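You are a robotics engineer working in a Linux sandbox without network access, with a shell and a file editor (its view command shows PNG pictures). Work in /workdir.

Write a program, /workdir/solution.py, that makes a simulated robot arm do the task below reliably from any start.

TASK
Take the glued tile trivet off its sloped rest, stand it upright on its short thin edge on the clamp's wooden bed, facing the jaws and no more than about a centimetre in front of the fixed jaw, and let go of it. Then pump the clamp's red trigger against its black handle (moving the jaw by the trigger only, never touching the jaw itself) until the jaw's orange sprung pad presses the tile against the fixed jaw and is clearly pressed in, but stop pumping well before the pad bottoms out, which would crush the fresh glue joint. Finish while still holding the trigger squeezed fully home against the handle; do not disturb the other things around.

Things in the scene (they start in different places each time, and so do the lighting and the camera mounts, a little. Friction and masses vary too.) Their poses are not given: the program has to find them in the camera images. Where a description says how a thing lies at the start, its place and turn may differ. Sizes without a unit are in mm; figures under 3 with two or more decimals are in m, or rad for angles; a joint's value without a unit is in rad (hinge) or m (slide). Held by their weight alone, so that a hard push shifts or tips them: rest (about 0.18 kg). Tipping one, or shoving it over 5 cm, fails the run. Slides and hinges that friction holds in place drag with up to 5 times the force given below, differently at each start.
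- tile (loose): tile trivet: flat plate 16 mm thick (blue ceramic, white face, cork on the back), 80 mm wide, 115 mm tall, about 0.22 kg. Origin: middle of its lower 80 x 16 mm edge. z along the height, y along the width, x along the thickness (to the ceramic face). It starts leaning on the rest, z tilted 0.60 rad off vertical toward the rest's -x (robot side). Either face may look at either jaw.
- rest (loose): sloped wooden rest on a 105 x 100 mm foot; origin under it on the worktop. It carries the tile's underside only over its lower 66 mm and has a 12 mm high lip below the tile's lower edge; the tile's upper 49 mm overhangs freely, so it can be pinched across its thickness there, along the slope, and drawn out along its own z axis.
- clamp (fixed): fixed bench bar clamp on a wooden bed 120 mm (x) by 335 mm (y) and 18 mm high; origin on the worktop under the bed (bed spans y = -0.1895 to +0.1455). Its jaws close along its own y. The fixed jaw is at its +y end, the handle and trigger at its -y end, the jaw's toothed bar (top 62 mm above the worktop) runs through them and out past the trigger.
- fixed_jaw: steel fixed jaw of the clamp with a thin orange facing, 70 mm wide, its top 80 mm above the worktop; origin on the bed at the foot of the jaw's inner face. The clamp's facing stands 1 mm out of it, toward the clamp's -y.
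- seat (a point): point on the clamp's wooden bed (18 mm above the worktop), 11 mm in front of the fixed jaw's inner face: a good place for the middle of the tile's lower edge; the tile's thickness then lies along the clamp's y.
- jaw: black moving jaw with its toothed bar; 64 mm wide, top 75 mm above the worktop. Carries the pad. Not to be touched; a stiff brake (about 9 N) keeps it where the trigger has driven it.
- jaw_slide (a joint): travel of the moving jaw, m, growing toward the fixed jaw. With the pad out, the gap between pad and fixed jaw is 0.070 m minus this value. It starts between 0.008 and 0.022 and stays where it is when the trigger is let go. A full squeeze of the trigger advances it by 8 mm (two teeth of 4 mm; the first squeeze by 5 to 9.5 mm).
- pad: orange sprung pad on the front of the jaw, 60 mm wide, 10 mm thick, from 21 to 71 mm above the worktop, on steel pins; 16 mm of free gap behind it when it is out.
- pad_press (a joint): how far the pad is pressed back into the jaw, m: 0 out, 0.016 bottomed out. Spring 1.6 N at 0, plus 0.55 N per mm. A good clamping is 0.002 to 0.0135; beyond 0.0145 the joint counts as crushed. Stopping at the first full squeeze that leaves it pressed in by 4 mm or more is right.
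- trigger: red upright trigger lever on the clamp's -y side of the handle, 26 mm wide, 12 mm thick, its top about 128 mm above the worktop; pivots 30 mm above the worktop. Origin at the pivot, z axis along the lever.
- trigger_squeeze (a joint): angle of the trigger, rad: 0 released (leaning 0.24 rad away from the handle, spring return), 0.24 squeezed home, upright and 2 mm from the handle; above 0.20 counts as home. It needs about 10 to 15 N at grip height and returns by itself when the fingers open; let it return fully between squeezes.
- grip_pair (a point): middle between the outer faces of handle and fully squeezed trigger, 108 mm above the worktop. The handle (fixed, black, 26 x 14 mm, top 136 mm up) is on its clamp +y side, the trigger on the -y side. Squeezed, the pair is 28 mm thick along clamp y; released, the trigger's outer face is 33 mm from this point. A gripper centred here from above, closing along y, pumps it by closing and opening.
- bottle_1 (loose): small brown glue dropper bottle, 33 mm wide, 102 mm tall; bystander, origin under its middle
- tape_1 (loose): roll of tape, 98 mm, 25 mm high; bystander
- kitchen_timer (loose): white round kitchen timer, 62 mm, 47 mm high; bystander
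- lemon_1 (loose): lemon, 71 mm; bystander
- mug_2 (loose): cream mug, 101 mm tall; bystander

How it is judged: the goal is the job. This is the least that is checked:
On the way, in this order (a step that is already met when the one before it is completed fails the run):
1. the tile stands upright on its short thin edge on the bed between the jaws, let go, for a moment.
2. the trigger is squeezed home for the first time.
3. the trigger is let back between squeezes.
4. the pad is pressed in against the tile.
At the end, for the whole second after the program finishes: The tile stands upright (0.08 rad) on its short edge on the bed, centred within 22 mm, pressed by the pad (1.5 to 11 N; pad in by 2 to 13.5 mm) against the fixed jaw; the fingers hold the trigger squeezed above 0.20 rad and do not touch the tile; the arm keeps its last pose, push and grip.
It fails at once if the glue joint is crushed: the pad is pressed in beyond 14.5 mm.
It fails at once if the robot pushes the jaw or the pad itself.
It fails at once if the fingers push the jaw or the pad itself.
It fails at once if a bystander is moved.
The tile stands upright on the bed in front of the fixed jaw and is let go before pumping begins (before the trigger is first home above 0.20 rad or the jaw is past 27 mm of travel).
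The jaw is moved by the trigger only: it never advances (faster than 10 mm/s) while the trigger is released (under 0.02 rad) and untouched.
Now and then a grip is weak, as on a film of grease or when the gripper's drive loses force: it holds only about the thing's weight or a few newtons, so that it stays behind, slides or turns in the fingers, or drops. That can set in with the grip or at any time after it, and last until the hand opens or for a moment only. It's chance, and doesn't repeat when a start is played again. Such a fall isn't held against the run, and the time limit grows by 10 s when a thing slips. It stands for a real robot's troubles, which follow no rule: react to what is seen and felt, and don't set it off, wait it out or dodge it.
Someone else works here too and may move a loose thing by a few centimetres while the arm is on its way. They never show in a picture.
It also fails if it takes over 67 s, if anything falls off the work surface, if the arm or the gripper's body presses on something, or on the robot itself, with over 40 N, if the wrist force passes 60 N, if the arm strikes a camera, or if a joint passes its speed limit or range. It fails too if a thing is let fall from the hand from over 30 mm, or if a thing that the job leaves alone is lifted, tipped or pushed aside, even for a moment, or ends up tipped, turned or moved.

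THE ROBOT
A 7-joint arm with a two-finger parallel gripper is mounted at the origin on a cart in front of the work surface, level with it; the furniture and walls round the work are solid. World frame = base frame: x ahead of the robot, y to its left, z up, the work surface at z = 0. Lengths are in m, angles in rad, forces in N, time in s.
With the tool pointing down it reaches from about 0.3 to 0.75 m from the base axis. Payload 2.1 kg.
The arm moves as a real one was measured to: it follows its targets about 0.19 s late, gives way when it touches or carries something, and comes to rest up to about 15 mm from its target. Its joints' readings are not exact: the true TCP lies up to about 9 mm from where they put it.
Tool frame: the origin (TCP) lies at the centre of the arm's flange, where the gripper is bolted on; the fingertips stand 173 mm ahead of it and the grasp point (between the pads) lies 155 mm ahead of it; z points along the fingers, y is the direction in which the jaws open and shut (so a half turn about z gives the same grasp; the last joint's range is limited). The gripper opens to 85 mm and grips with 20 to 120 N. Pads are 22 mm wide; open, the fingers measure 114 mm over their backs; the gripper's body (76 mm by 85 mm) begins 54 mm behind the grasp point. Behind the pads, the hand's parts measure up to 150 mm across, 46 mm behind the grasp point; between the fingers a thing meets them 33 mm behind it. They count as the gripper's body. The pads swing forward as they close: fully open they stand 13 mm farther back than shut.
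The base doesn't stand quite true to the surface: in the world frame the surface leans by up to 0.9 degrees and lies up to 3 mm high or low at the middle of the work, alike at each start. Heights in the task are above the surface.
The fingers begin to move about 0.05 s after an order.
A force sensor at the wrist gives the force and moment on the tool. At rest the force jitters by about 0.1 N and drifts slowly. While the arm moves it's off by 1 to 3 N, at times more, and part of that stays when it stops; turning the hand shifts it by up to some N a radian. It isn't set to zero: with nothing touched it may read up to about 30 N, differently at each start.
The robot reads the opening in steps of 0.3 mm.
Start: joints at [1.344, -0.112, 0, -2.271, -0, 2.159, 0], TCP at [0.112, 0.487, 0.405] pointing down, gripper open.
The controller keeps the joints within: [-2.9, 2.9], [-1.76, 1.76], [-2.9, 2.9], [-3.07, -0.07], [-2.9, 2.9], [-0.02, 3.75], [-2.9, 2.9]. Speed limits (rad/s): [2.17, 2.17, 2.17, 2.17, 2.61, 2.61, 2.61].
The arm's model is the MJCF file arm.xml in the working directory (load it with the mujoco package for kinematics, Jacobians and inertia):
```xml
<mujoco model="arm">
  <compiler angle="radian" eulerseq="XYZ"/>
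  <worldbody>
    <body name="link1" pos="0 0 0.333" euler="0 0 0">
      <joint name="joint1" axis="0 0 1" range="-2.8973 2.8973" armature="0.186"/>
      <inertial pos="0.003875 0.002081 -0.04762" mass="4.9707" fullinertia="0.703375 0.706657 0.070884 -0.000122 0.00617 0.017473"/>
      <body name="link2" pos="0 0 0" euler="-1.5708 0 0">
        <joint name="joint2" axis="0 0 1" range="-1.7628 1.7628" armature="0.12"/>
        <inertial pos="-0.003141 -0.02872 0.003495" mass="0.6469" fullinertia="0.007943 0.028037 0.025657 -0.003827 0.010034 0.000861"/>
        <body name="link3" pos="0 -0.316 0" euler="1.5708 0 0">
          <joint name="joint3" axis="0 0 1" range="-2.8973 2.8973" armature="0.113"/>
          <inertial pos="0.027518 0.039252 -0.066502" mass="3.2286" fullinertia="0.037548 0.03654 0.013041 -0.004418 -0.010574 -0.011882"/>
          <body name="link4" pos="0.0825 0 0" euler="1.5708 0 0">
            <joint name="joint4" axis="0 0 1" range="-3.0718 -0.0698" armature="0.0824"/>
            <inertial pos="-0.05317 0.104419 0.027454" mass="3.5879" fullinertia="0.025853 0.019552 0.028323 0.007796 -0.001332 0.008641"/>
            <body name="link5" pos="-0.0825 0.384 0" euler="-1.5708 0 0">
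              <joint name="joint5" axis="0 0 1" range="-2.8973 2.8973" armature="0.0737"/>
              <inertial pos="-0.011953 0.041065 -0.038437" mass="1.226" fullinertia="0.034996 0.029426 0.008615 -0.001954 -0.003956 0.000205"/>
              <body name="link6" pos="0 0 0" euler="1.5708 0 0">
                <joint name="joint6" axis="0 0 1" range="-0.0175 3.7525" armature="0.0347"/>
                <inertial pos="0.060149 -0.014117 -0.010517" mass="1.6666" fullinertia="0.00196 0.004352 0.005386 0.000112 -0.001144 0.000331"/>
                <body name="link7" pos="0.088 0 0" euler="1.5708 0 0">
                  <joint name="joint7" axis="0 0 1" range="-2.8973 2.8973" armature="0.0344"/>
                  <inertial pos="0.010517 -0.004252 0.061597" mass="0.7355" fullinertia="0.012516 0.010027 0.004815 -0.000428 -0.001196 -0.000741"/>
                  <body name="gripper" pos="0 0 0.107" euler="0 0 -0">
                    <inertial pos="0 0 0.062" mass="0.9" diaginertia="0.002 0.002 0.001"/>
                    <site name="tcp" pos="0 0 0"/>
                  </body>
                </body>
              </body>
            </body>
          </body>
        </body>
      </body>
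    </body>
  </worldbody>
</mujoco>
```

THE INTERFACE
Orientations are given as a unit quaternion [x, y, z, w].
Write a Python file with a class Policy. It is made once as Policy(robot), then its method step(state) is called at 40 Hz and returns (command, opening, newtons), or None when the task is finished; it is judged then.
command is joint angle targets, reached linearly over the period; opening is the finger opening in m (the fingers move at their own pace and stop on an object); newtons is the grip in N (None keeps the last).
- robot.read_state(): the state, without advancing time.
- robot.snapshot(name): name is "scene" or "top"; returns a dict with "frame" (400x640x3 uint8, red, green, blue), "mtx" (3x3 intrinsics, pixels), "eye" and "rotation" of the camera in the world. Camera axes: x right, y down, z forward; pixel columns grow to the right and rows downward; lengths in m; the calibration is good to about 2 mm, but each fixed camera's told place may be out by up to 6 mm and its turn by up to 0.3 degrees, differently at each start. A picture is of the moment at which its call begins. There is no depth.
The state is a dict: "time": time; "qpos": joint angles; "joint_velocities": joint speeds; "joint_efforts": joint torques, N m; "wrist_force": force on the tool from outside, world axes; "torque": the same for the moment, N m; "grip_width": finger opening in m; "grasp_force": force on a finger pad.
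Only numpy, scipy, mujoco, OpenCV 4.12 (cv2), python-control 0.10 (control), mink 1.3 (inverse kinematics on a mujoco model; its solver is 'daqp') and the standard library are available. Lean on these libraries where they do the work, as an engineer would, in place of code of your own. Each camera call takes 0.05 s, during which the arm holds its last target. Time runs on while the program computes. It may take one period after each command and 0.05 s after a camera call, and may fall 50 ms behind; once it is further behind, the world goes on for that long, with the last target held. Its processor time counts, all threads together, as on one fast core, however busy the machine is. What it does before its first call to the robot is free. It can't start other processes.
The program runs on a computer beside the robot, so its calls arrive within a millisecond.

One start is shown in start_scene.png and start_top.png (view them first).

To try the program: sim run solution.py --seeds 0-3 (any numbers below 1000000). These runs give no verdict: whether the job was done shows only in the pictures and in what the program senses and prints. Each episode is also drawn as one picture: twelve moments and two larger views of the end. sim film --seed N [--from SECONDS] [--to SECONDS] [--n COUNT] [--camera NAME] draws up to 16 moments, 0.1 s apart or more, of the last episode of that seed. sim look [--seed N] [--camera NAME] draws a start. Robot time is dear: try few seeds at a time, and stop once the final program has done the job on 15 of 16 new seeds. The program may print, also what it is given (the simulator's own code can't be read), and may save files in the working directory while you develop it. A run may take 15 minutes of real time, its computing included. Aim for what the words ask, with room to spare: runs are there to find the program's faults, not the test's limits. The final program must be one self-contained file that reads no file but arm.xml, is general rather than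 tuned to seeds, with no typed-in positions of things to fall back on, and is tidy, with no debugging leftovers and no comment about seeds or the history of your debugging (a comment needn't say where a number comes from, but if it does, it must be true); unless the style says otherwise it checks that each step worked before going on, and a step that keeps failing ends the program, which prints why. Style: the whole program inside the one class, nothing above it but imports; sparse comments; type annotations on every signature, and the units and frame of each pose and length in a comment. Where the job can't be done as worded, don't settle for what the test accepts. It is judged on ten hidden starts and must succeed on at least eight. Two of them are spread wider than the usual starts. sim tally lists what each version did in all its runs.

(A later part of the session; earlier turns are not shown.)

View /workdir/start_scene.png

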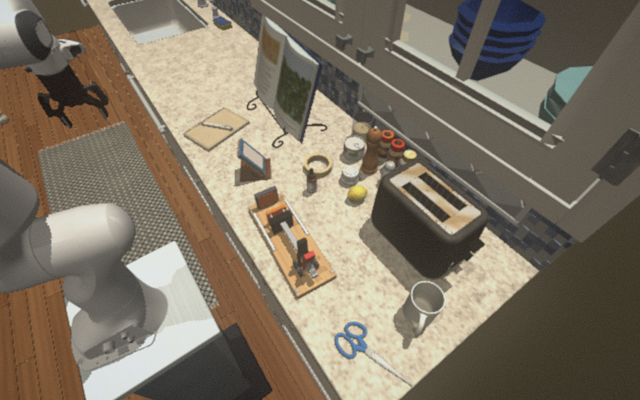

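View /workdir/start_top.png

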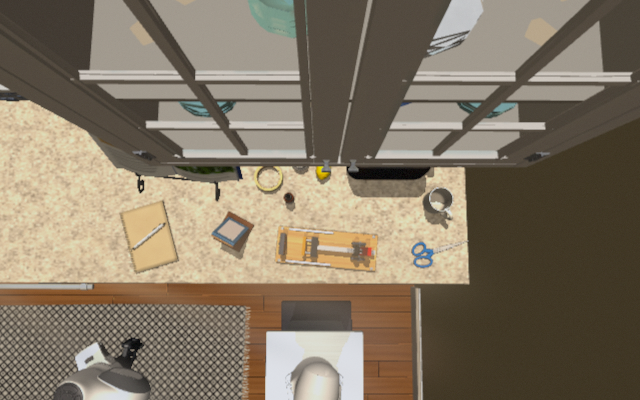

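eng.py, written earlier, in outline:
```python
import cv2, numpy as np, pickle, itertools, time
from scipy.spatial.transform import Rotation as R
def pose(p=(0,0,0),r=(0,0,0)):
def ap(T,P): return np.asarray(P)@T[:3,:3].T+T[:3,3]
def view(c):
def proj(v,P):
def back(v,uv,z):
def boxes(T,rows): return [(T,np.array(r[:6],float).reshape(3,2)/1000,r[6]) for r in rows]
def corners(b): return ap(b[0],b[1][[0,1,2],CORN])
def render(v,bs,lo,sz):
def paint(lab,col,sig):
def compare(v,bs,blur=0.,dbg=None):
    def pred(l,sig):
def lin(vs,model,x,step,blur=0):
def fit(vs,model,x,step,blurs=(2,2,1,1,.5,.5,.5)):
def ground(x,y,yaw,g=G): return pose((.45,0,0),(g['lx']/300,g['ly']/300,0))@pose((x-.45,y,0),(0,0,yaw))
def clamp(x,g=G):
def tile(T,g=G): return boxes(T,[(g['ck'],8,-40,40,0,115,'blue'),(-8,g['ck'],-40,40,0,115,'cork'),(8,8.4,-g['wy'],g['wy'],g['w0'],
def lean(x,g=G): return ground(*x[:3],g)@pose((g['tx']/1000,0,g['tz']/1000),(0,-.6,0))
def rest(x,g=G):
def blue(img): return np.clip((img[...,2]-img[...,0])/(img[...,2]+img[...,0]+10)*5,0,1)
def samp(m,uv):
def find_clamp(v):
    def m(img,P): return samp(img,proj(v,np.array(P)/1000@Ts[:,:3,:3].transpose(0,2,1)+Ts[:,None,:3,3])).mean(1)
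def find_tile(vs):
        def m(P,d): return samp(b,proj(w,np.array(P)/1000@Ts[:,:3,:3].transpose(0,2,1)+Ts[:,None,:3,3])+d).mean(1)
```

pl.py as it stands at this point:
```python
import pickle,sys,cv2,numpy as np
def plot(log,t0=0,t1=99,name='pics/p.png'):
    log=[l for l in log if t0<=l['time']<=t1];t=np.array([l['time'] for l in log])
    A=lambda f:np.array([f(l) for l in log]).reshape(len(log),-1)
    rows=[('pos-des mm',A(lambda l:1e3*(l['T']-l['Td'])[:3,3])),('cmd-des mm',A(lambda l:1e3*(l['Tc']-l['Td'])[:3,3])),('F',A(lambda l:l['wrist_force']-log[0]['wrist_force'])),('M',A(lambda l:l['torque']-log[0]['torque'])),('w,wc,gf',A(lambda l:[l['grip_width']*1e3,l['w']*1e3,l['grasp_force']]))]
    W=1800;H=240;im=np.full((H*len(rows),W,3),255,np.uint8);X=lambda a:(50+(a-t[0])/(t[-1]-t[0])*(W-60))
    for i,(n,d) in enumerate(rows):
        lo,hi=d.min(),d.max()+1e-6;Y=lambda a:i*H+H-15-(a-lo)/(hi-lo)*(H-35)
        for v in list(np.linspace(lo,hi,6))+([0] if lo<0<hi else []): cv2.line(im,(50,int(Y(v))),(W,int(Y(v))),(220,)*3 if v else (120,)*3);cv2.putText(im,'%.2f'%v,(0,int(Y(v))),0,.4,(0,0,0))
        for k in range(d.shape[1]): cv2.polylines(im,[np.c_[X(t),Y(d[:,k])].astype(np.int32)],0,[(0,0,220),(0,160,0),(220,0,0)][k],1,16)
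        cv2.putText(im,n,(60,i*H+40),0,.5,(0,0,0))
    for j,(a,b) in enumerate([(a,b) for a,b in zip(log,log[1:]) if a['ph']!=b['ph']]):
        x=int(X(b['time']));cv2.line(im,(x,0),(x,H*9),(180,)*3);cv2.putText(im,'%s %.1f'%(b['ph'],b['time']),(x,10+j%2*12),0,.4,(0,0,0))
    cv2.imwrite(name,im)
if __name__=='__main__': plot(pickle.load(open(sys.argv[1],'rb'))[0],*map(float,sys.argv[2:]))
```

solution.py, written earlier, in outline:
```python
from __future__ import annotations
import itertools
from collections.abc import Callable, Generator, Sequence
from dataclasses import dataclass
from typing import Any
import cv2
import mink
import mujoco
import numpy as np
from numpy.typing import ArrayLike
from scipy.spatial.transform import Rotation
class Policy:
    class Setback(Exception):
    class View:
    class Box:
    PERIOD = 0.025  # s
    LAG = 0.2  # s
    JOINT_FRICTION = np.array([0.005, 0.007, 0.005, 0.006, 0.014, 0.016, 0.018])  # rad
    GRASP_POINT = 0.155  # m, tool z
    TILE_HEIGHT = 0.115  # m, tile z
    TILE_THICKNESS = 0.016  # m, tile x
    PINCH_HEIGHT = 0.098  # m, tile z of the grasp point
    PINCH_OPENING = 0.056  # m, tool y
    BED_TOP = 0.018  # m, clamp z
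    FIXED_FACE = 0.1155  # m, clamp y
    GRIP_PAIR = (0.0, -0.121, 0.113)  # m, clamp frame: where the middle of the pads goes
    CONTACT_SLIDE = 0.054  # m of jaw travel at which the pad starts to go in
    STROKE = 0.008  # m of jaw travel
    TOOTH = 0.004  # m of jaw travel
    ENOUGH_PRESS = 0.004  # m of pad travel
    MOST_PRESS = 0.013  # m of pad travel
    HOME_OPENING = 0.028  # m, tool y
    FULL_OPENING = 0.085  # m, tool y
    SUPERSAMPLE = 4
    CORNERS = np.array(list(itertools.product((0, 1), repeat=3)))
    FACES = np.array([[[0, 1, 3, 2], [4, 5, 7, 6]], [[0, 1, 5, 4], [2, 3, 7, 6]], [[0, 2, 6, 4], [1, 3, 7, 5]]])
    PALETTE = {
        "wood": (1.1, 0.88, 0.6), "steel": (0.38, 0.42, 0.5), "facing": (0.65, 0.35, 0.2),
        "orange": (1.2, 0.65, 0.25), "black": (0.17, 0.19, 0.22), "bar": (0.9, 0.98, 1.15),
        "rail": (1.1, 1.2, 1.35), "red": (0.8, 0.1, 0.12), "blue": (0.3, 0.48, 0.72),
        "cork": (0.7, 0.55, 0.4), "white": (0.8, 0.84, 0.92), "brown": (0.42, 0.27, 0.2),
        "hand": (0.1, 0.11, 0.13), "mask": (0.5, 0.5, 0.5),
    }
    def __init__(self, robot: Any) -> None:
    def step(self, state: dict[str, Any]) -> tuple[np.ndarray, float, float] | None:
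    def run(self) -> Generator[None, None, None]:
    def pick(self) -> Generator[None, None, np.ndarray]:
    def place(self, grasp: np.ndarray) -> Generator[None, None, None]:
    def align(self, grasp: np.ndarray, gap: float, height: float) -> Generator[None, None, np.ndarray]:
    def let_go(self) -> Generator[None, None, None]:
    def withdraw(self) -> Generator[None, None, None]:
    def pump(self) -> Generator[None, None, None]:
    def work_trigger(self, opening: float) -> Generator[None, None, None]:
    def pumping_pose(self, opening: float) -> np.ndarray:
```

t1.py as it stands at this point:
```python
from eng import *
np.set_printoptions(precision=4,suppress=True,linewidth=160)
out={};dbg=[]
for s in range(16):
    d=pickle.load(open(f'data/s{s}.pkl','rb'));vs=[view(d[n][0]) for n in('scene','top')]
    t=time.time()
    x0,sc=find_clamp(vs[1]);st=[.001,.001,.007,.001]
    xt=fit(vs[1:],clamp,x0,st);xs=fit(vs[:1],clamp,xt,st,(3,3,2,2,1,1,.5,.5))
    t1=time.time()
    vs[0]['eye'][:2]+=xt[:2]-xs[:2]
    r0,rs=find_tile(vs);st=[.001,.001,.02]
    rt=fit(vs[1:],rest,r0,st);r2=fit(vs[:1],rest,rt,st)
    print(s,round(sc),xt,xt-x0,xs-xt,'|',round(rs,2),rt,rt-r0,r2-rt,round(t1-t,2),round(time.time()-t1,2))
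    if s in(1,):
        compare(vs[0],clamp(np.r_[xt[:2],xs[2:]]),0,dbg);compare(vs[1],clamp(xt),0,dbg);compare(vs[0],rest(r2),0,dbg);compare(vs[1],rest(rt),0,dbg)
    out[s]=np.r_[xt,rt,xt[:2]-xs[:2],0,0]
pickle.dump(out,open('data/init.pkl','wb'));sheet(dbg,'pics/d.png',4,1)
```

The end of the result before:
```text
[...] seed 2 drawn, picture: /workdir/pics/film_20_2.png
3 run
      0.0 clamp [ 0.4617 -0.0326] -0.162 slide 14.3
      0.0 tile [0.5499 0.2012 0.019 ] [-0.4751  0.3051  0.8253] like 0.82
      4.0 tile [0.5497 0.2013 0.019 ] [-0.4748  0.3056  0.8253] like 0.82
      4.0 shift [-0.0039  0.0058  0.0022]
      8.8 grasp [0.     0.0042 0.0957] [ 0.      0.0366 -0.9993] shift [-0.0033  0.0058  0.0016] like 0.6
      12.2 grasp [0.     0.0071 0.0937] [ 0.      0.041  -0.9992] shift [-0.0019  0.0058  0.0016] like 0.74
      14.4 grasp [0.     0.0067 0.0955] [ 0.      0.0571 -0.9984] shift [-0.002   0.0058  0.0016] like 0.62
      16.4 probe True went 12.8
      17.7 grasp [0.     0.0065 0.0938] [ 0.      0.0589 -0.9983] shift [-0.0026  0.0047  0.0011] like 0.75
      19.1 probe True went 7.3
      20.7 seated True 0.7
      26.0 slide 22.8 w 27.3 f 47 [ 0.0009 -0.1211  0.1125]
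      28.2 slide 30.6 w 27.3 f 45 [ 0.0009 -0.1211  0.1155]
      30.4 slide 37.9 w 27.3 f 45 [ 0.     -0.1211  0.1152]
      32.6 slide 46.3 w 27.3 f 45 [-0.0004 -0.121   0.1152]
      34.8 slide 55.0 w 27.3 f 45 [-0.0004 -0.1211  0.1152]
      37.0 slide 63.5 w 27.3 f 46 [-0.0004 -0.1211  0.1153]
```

```bash
cd /workdir; cat > rp.py <<'E'
import pickle,sys,cv2,numpy as np
from solution import Policy
from eng import sheet
np.set_printoptions(precision=4,suppress=True,linewidth=170)
def load(s): return pickle.load(open(f'data/r{s}.pkl','rb'))
def at(pics,i):
    class Rb:
        def snapshot(_,n): return next(p['c'] for p in pics[i:] if p['name']==n)
    P=Policy(Rb());P.state=pics[i]['st'];P.measured.update(P.state['qpos']);P.planned.update(P.state['qpos'])
    for k,v in pickle.loads(pickle.dumps(pics[i]['attrs'])).items(): setattr(P,k,v)
    return P
def rect(P):
    v,=P.look('top');g=np.mgrid[.055:-.055:-.0005,.15:-.02:-.0005,.075:.076:1].reshape(3,220,-1).transpose(1,2,0)
    return P.sample(v,v.image,P.apply(P.clamp,g))
def crop(P,n,pt,size=(340,220),k=3):
    v,=P.look(n);u=P.project(v,np.array(pt));return cv2.warpAffine(v.image,np.array([[k,0,size[0]/2-k*u[0]],[0,k,size[1]/2-k*u[1]]]),size,flags=cv2.INTER_CUBIC)
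if __name__=='__main__':
    ims=[]
    for s in sys.argv[1:]:
        log,pics,ev=load(s);ii=[i for i,p in enumerate(pics) if p['name']=='top'];jj=[i for i,p in enumerate(pics) if p['name']=='scene']
        kk=[i for i in ii if 'slide' in pics[i]['ph']] or ii[-1:]
        for j in jj[-2:]: P=at(pics,j);ims.append(crop(P,'scene',P.stance(0,.06)[:3,3]))
        ims+=[rect(at(pics,i)) for i in(kk[0],ii[-2],ii[-1])];cv2.putText(ims[-5],s,(5,25),0,.8,(255,0,0),2)
    sheet(ims,'pics/d.png',1,5)
E
python rp.py 0 1 2; python pl.py data/r1.pkl
```

View /workdir/pics/d.png

View /workdir/pics/p.png

View /workdir/pics/film_20_1.png

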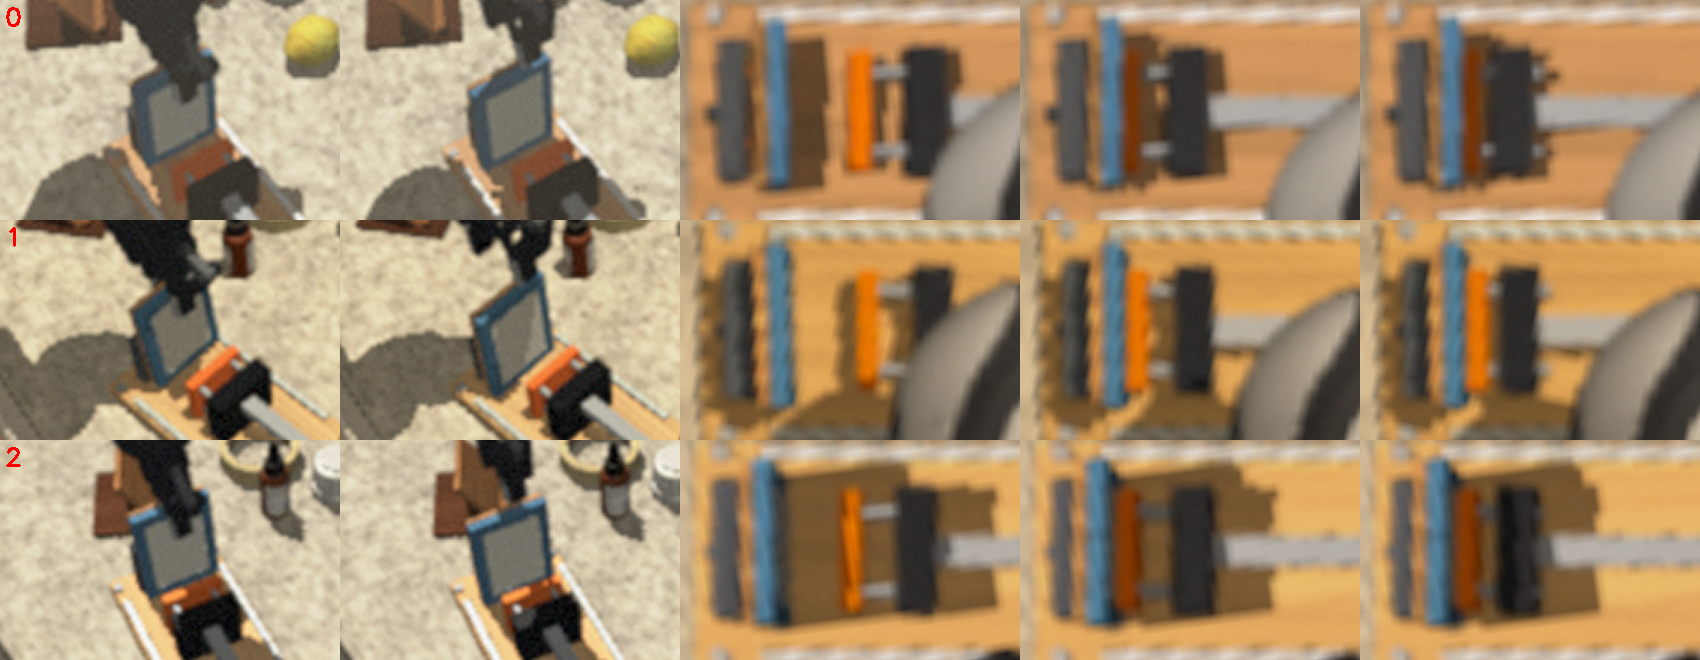

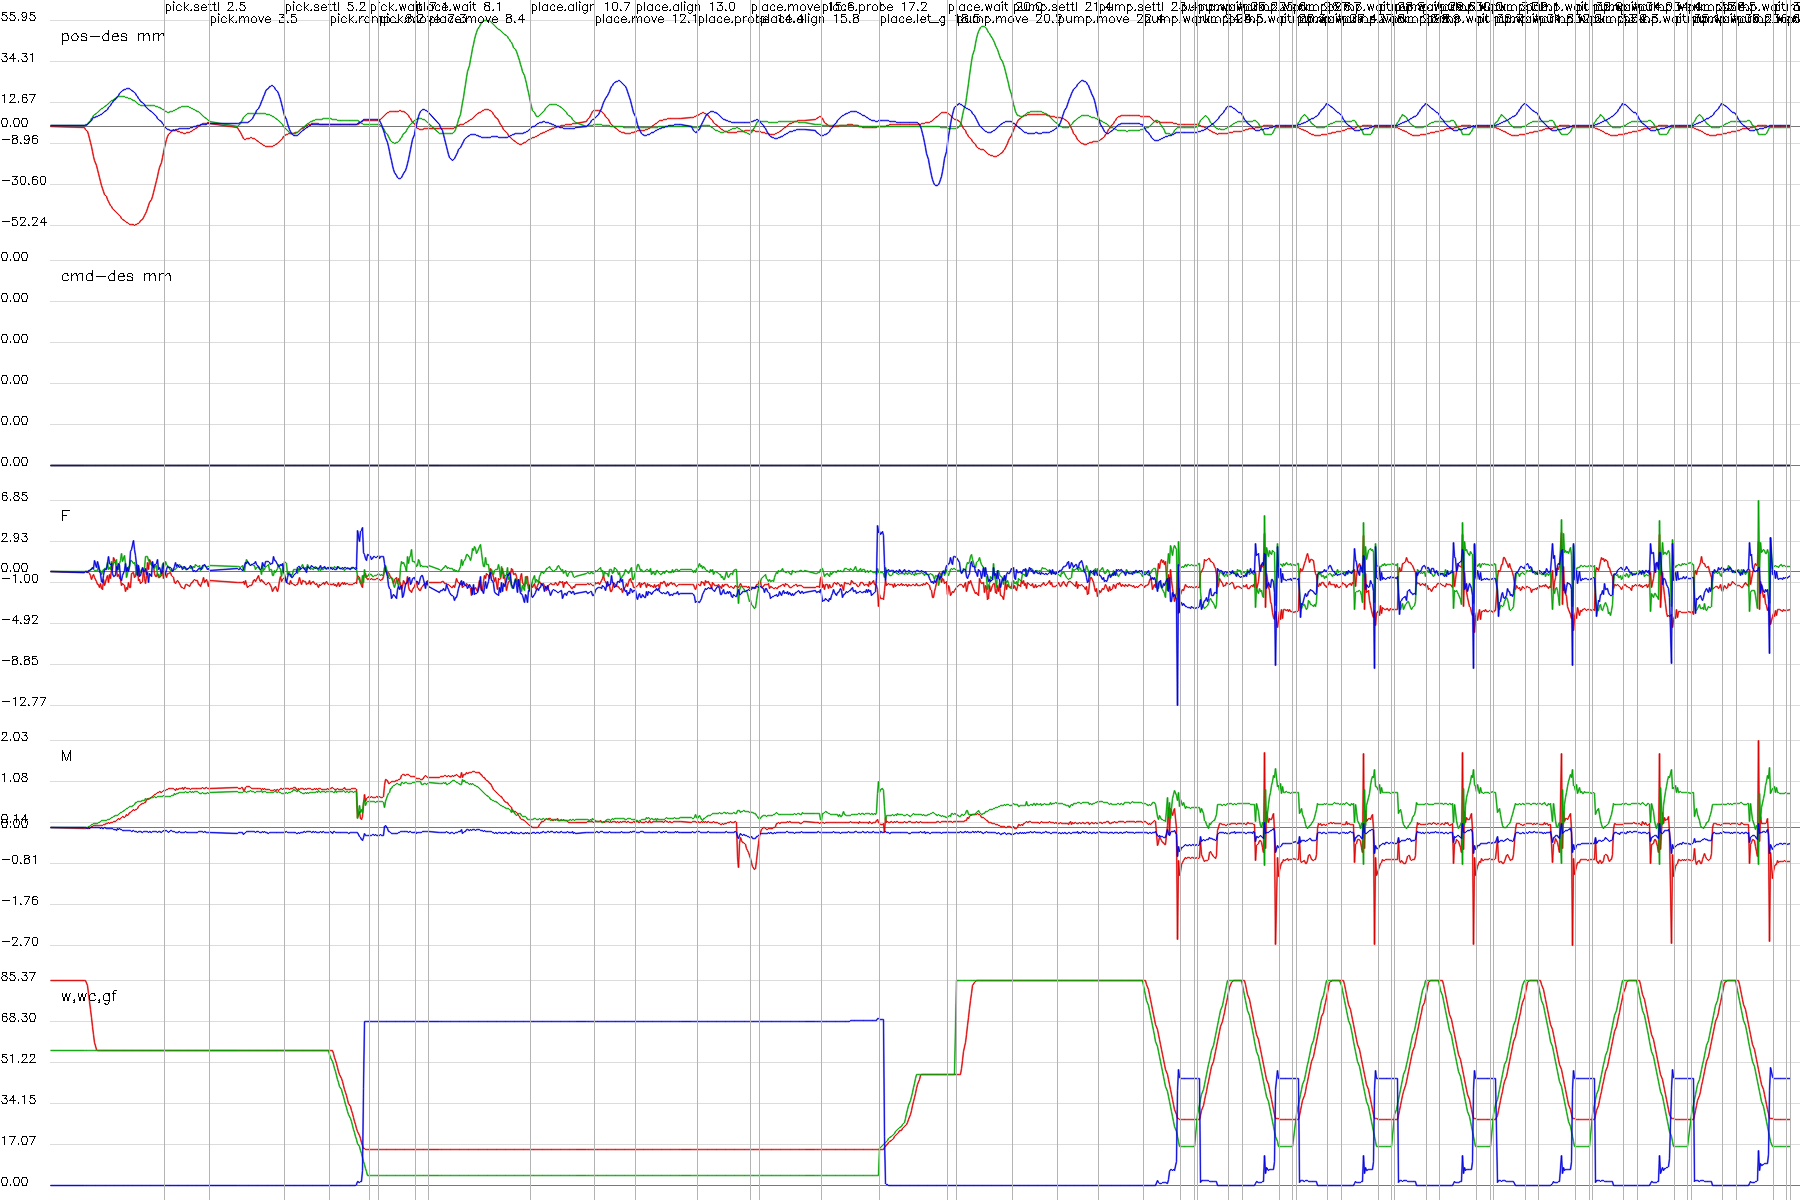

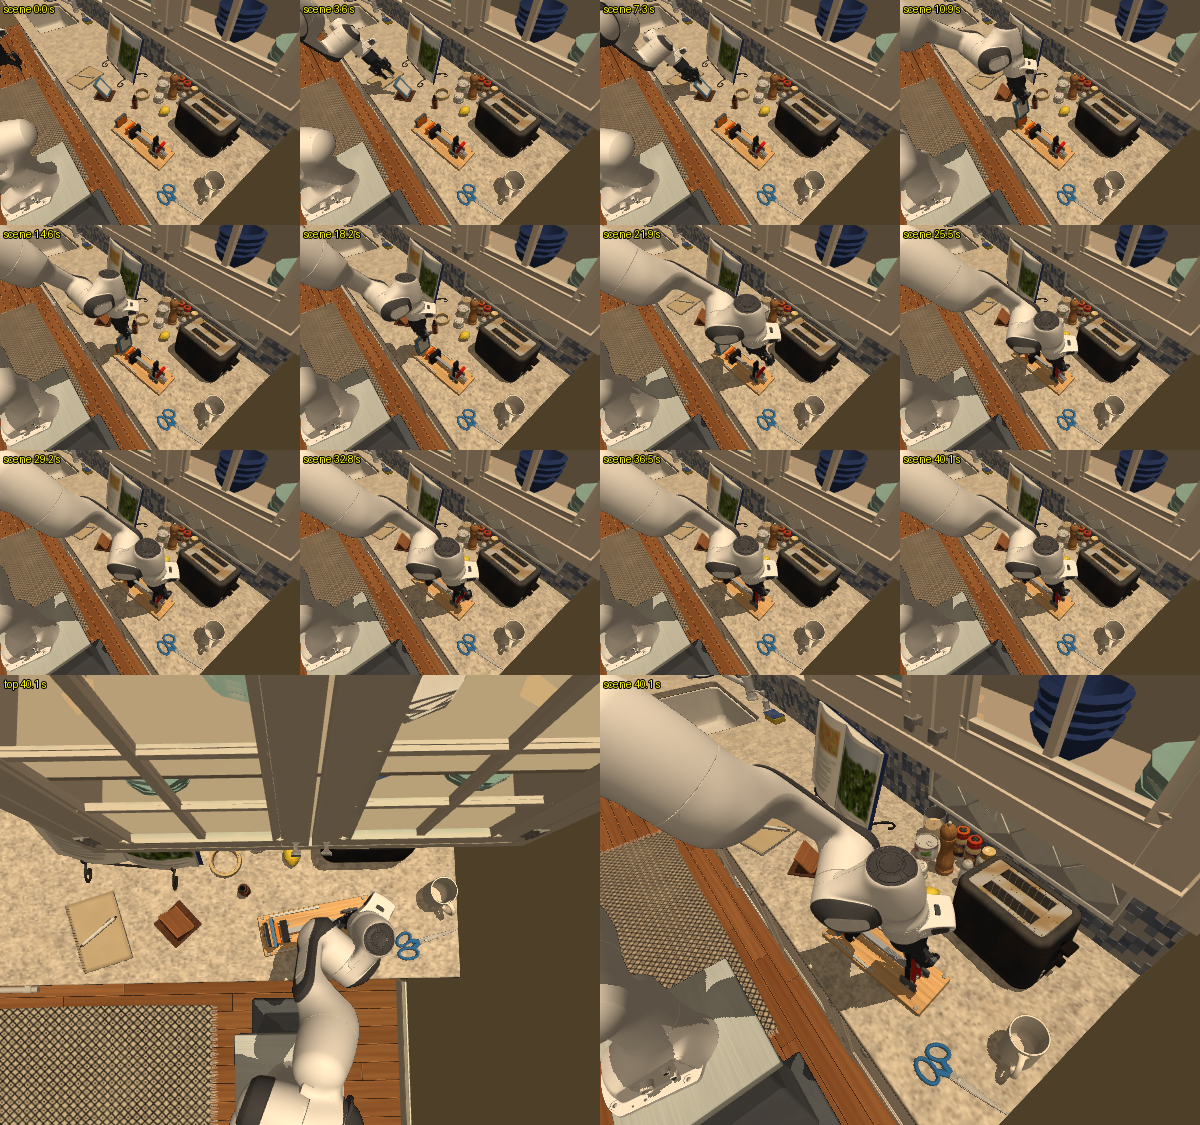

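```bash
cd /workdir; cat > t5.py <<'E'
import pickle,numpy as np
from scipy.optimize import least_squares
np.set_printoptions(precision=4,suppress=True,linewidth=160)
log=pickle.load(open('data/ex_0.41397.pkl','rb'))[0]
q=np.array([l['qpos'] for l in log]);c=np.array([l['cmd'] for l in log]);t=np.array([l['time'] for l in log]);ph=np.array([l['ph'] for l in log])
segs=[np.flatnonzero(np.isin(ph,k)) for k in(('pre','in'),('up',),('over','low'))]
for j in range(7):
    def f(p):
        r=[]
        for n,s in enumerate(segs):
            x=q[s[0],j]
            for i in s[:-1]:
                e=np.interp(t[i]-p[1],t,c[:,j])-x-p[3]-p[4]*(n==2);x+=np.sign(e)*max(abs(e)-p[2],0)*(1-np.exp(-(t[i+1]-t[i])/p[0]));r.append(x-q[i+1,j])
        return np.array(r)
    o=least_squares(f,[.15,.02,.005,0,0],x_scale=[.1,.1,.01,.01,.01],diff_step=1e-2);print(j,o.x,o.fun.std())
for s in(0,1,2):
    l=pickle.load(open(f'data/r{s}.pkl','rb'))[0];print(l[-1]['qpos'])
l=pickle.load(open(f'data/r1.pkl','rb'))[0]
for a in l[::4]:
    if 10.3<a['time']<12: print(round(a['time'],2),a['qpos'],(a['T']-a['Td'])[:3,3])
E
python t5.py
```

```text
0 [ 0.0382  0.1439  0.0113 -0.0001  0.0022] 0.0032392619258924554
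1 [ 0.0922  0.1683  0.0105 -0.0035 -0.0178] 0.003860197933198479
2 [ 0.3917  0.0745  0.0397 -0.0257  0.0605] 0.003186043528312139
3 [ 0.2474  0.0773  0.0076  0.0039 -0.0007] 0.00502142188967778
4 [ 0.1165  0.0702  0.0332  0.0117 -0.0213] 0.0009656978523286419
5 [ 0.117   0.1011  0.0198 -0.0073  0.001 ] 0.0034801750444761713
6 [ 0.0403  0.1625  0.0239 -0.0023 -0.0019] 0.001471503837239225
[-0.1801  0.1792 -0.3463 -2.3989  0.374   2.7097 -0.7496]
[-0.042   0.123  -0.3466 -2.4504  0.3747  2.6974 -0.8824]
[ 0.     -0.0193 -0.3419 -2.6517  0.1142  2.8217 -0.2803]
10.38 [ 0.2555 -0.1675 -0.0051 -2.4947 -0.1748  2.3462  0.0818] [-0.0085  0.0391 -0.004 ]
10.48 [ 0.1948 -0.1789 -0.0051 -2.5025 -0.1184  2.3402  0.014 ] [-0.0097  0.0326 -0.004 ]
10.58 [ 0.1438 -0.1827 -0.0051 -2.5019 -0.0731  2.3356 -0.0414] [-0.0085  0.0247 -0.0034]
10.68 [ 0.1056 -0.1829 -0.0051 -2.4965 -0.0407  2.3279 -0.0814] [-0.0069  0.0149 -0.0019]
10.78 [ 0.0823 -0.1828 -0.0048 -2.4897 -0.0217  2.3178 -0.1045] [-0.0059  0.0069 -0.    ]
10.88 [ 0.0743 -0.1816 -0.0028 -2.4833 -0.0154  2.311  -0.1102] [-0.0048  0.005   0.0015]
10.98 [ 0.0742 -0.1781  0.0027 -2.4775 -0.0139  2.3079 -0.1102] [-0.0036  0.0076  0.0022]
11.08 [ 0.0742 -0.1729  0.0088 -2.4725 -0.0129  2.3072 -0.1102] [-0.0024  0.0104  0.0019]
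11.18 [ 0.0742 -0.1671  0.0107 -2.4684 -0.012   2.3072 -0.1102] [-0.0014  0.0115  0.0009]
11.28 [ 0.0732 -0.1618  0.0106 -2.4651 -0.0106  2.3072 -0.1102] [-0.0005  0.0112 -0.0001]
11.38 [ 0.0697 -0.1579  0.0106 -2.4628 -0.0087  2.3072 -0.1102] [ 0.0001  0.01   -0.0008]
11.48 [ 0.0641 -0.1559  0.0106 -2.4615 -0.0069  2.3072 -0.1102] [ 0.0006  0.0076 -0.0012]
11.58 [ 0.0588 -0.1554  0.0094 -2.461  -0.0054  2.3072 -0.1102] [ 0.001   0.0049 -0.0012]
11.68 [ 0.0553 -0.1554  0.0071 -2.4608 -0.0041  2.3071 -0.1102] [ 0.0012  0.0025 -0.0011]
```

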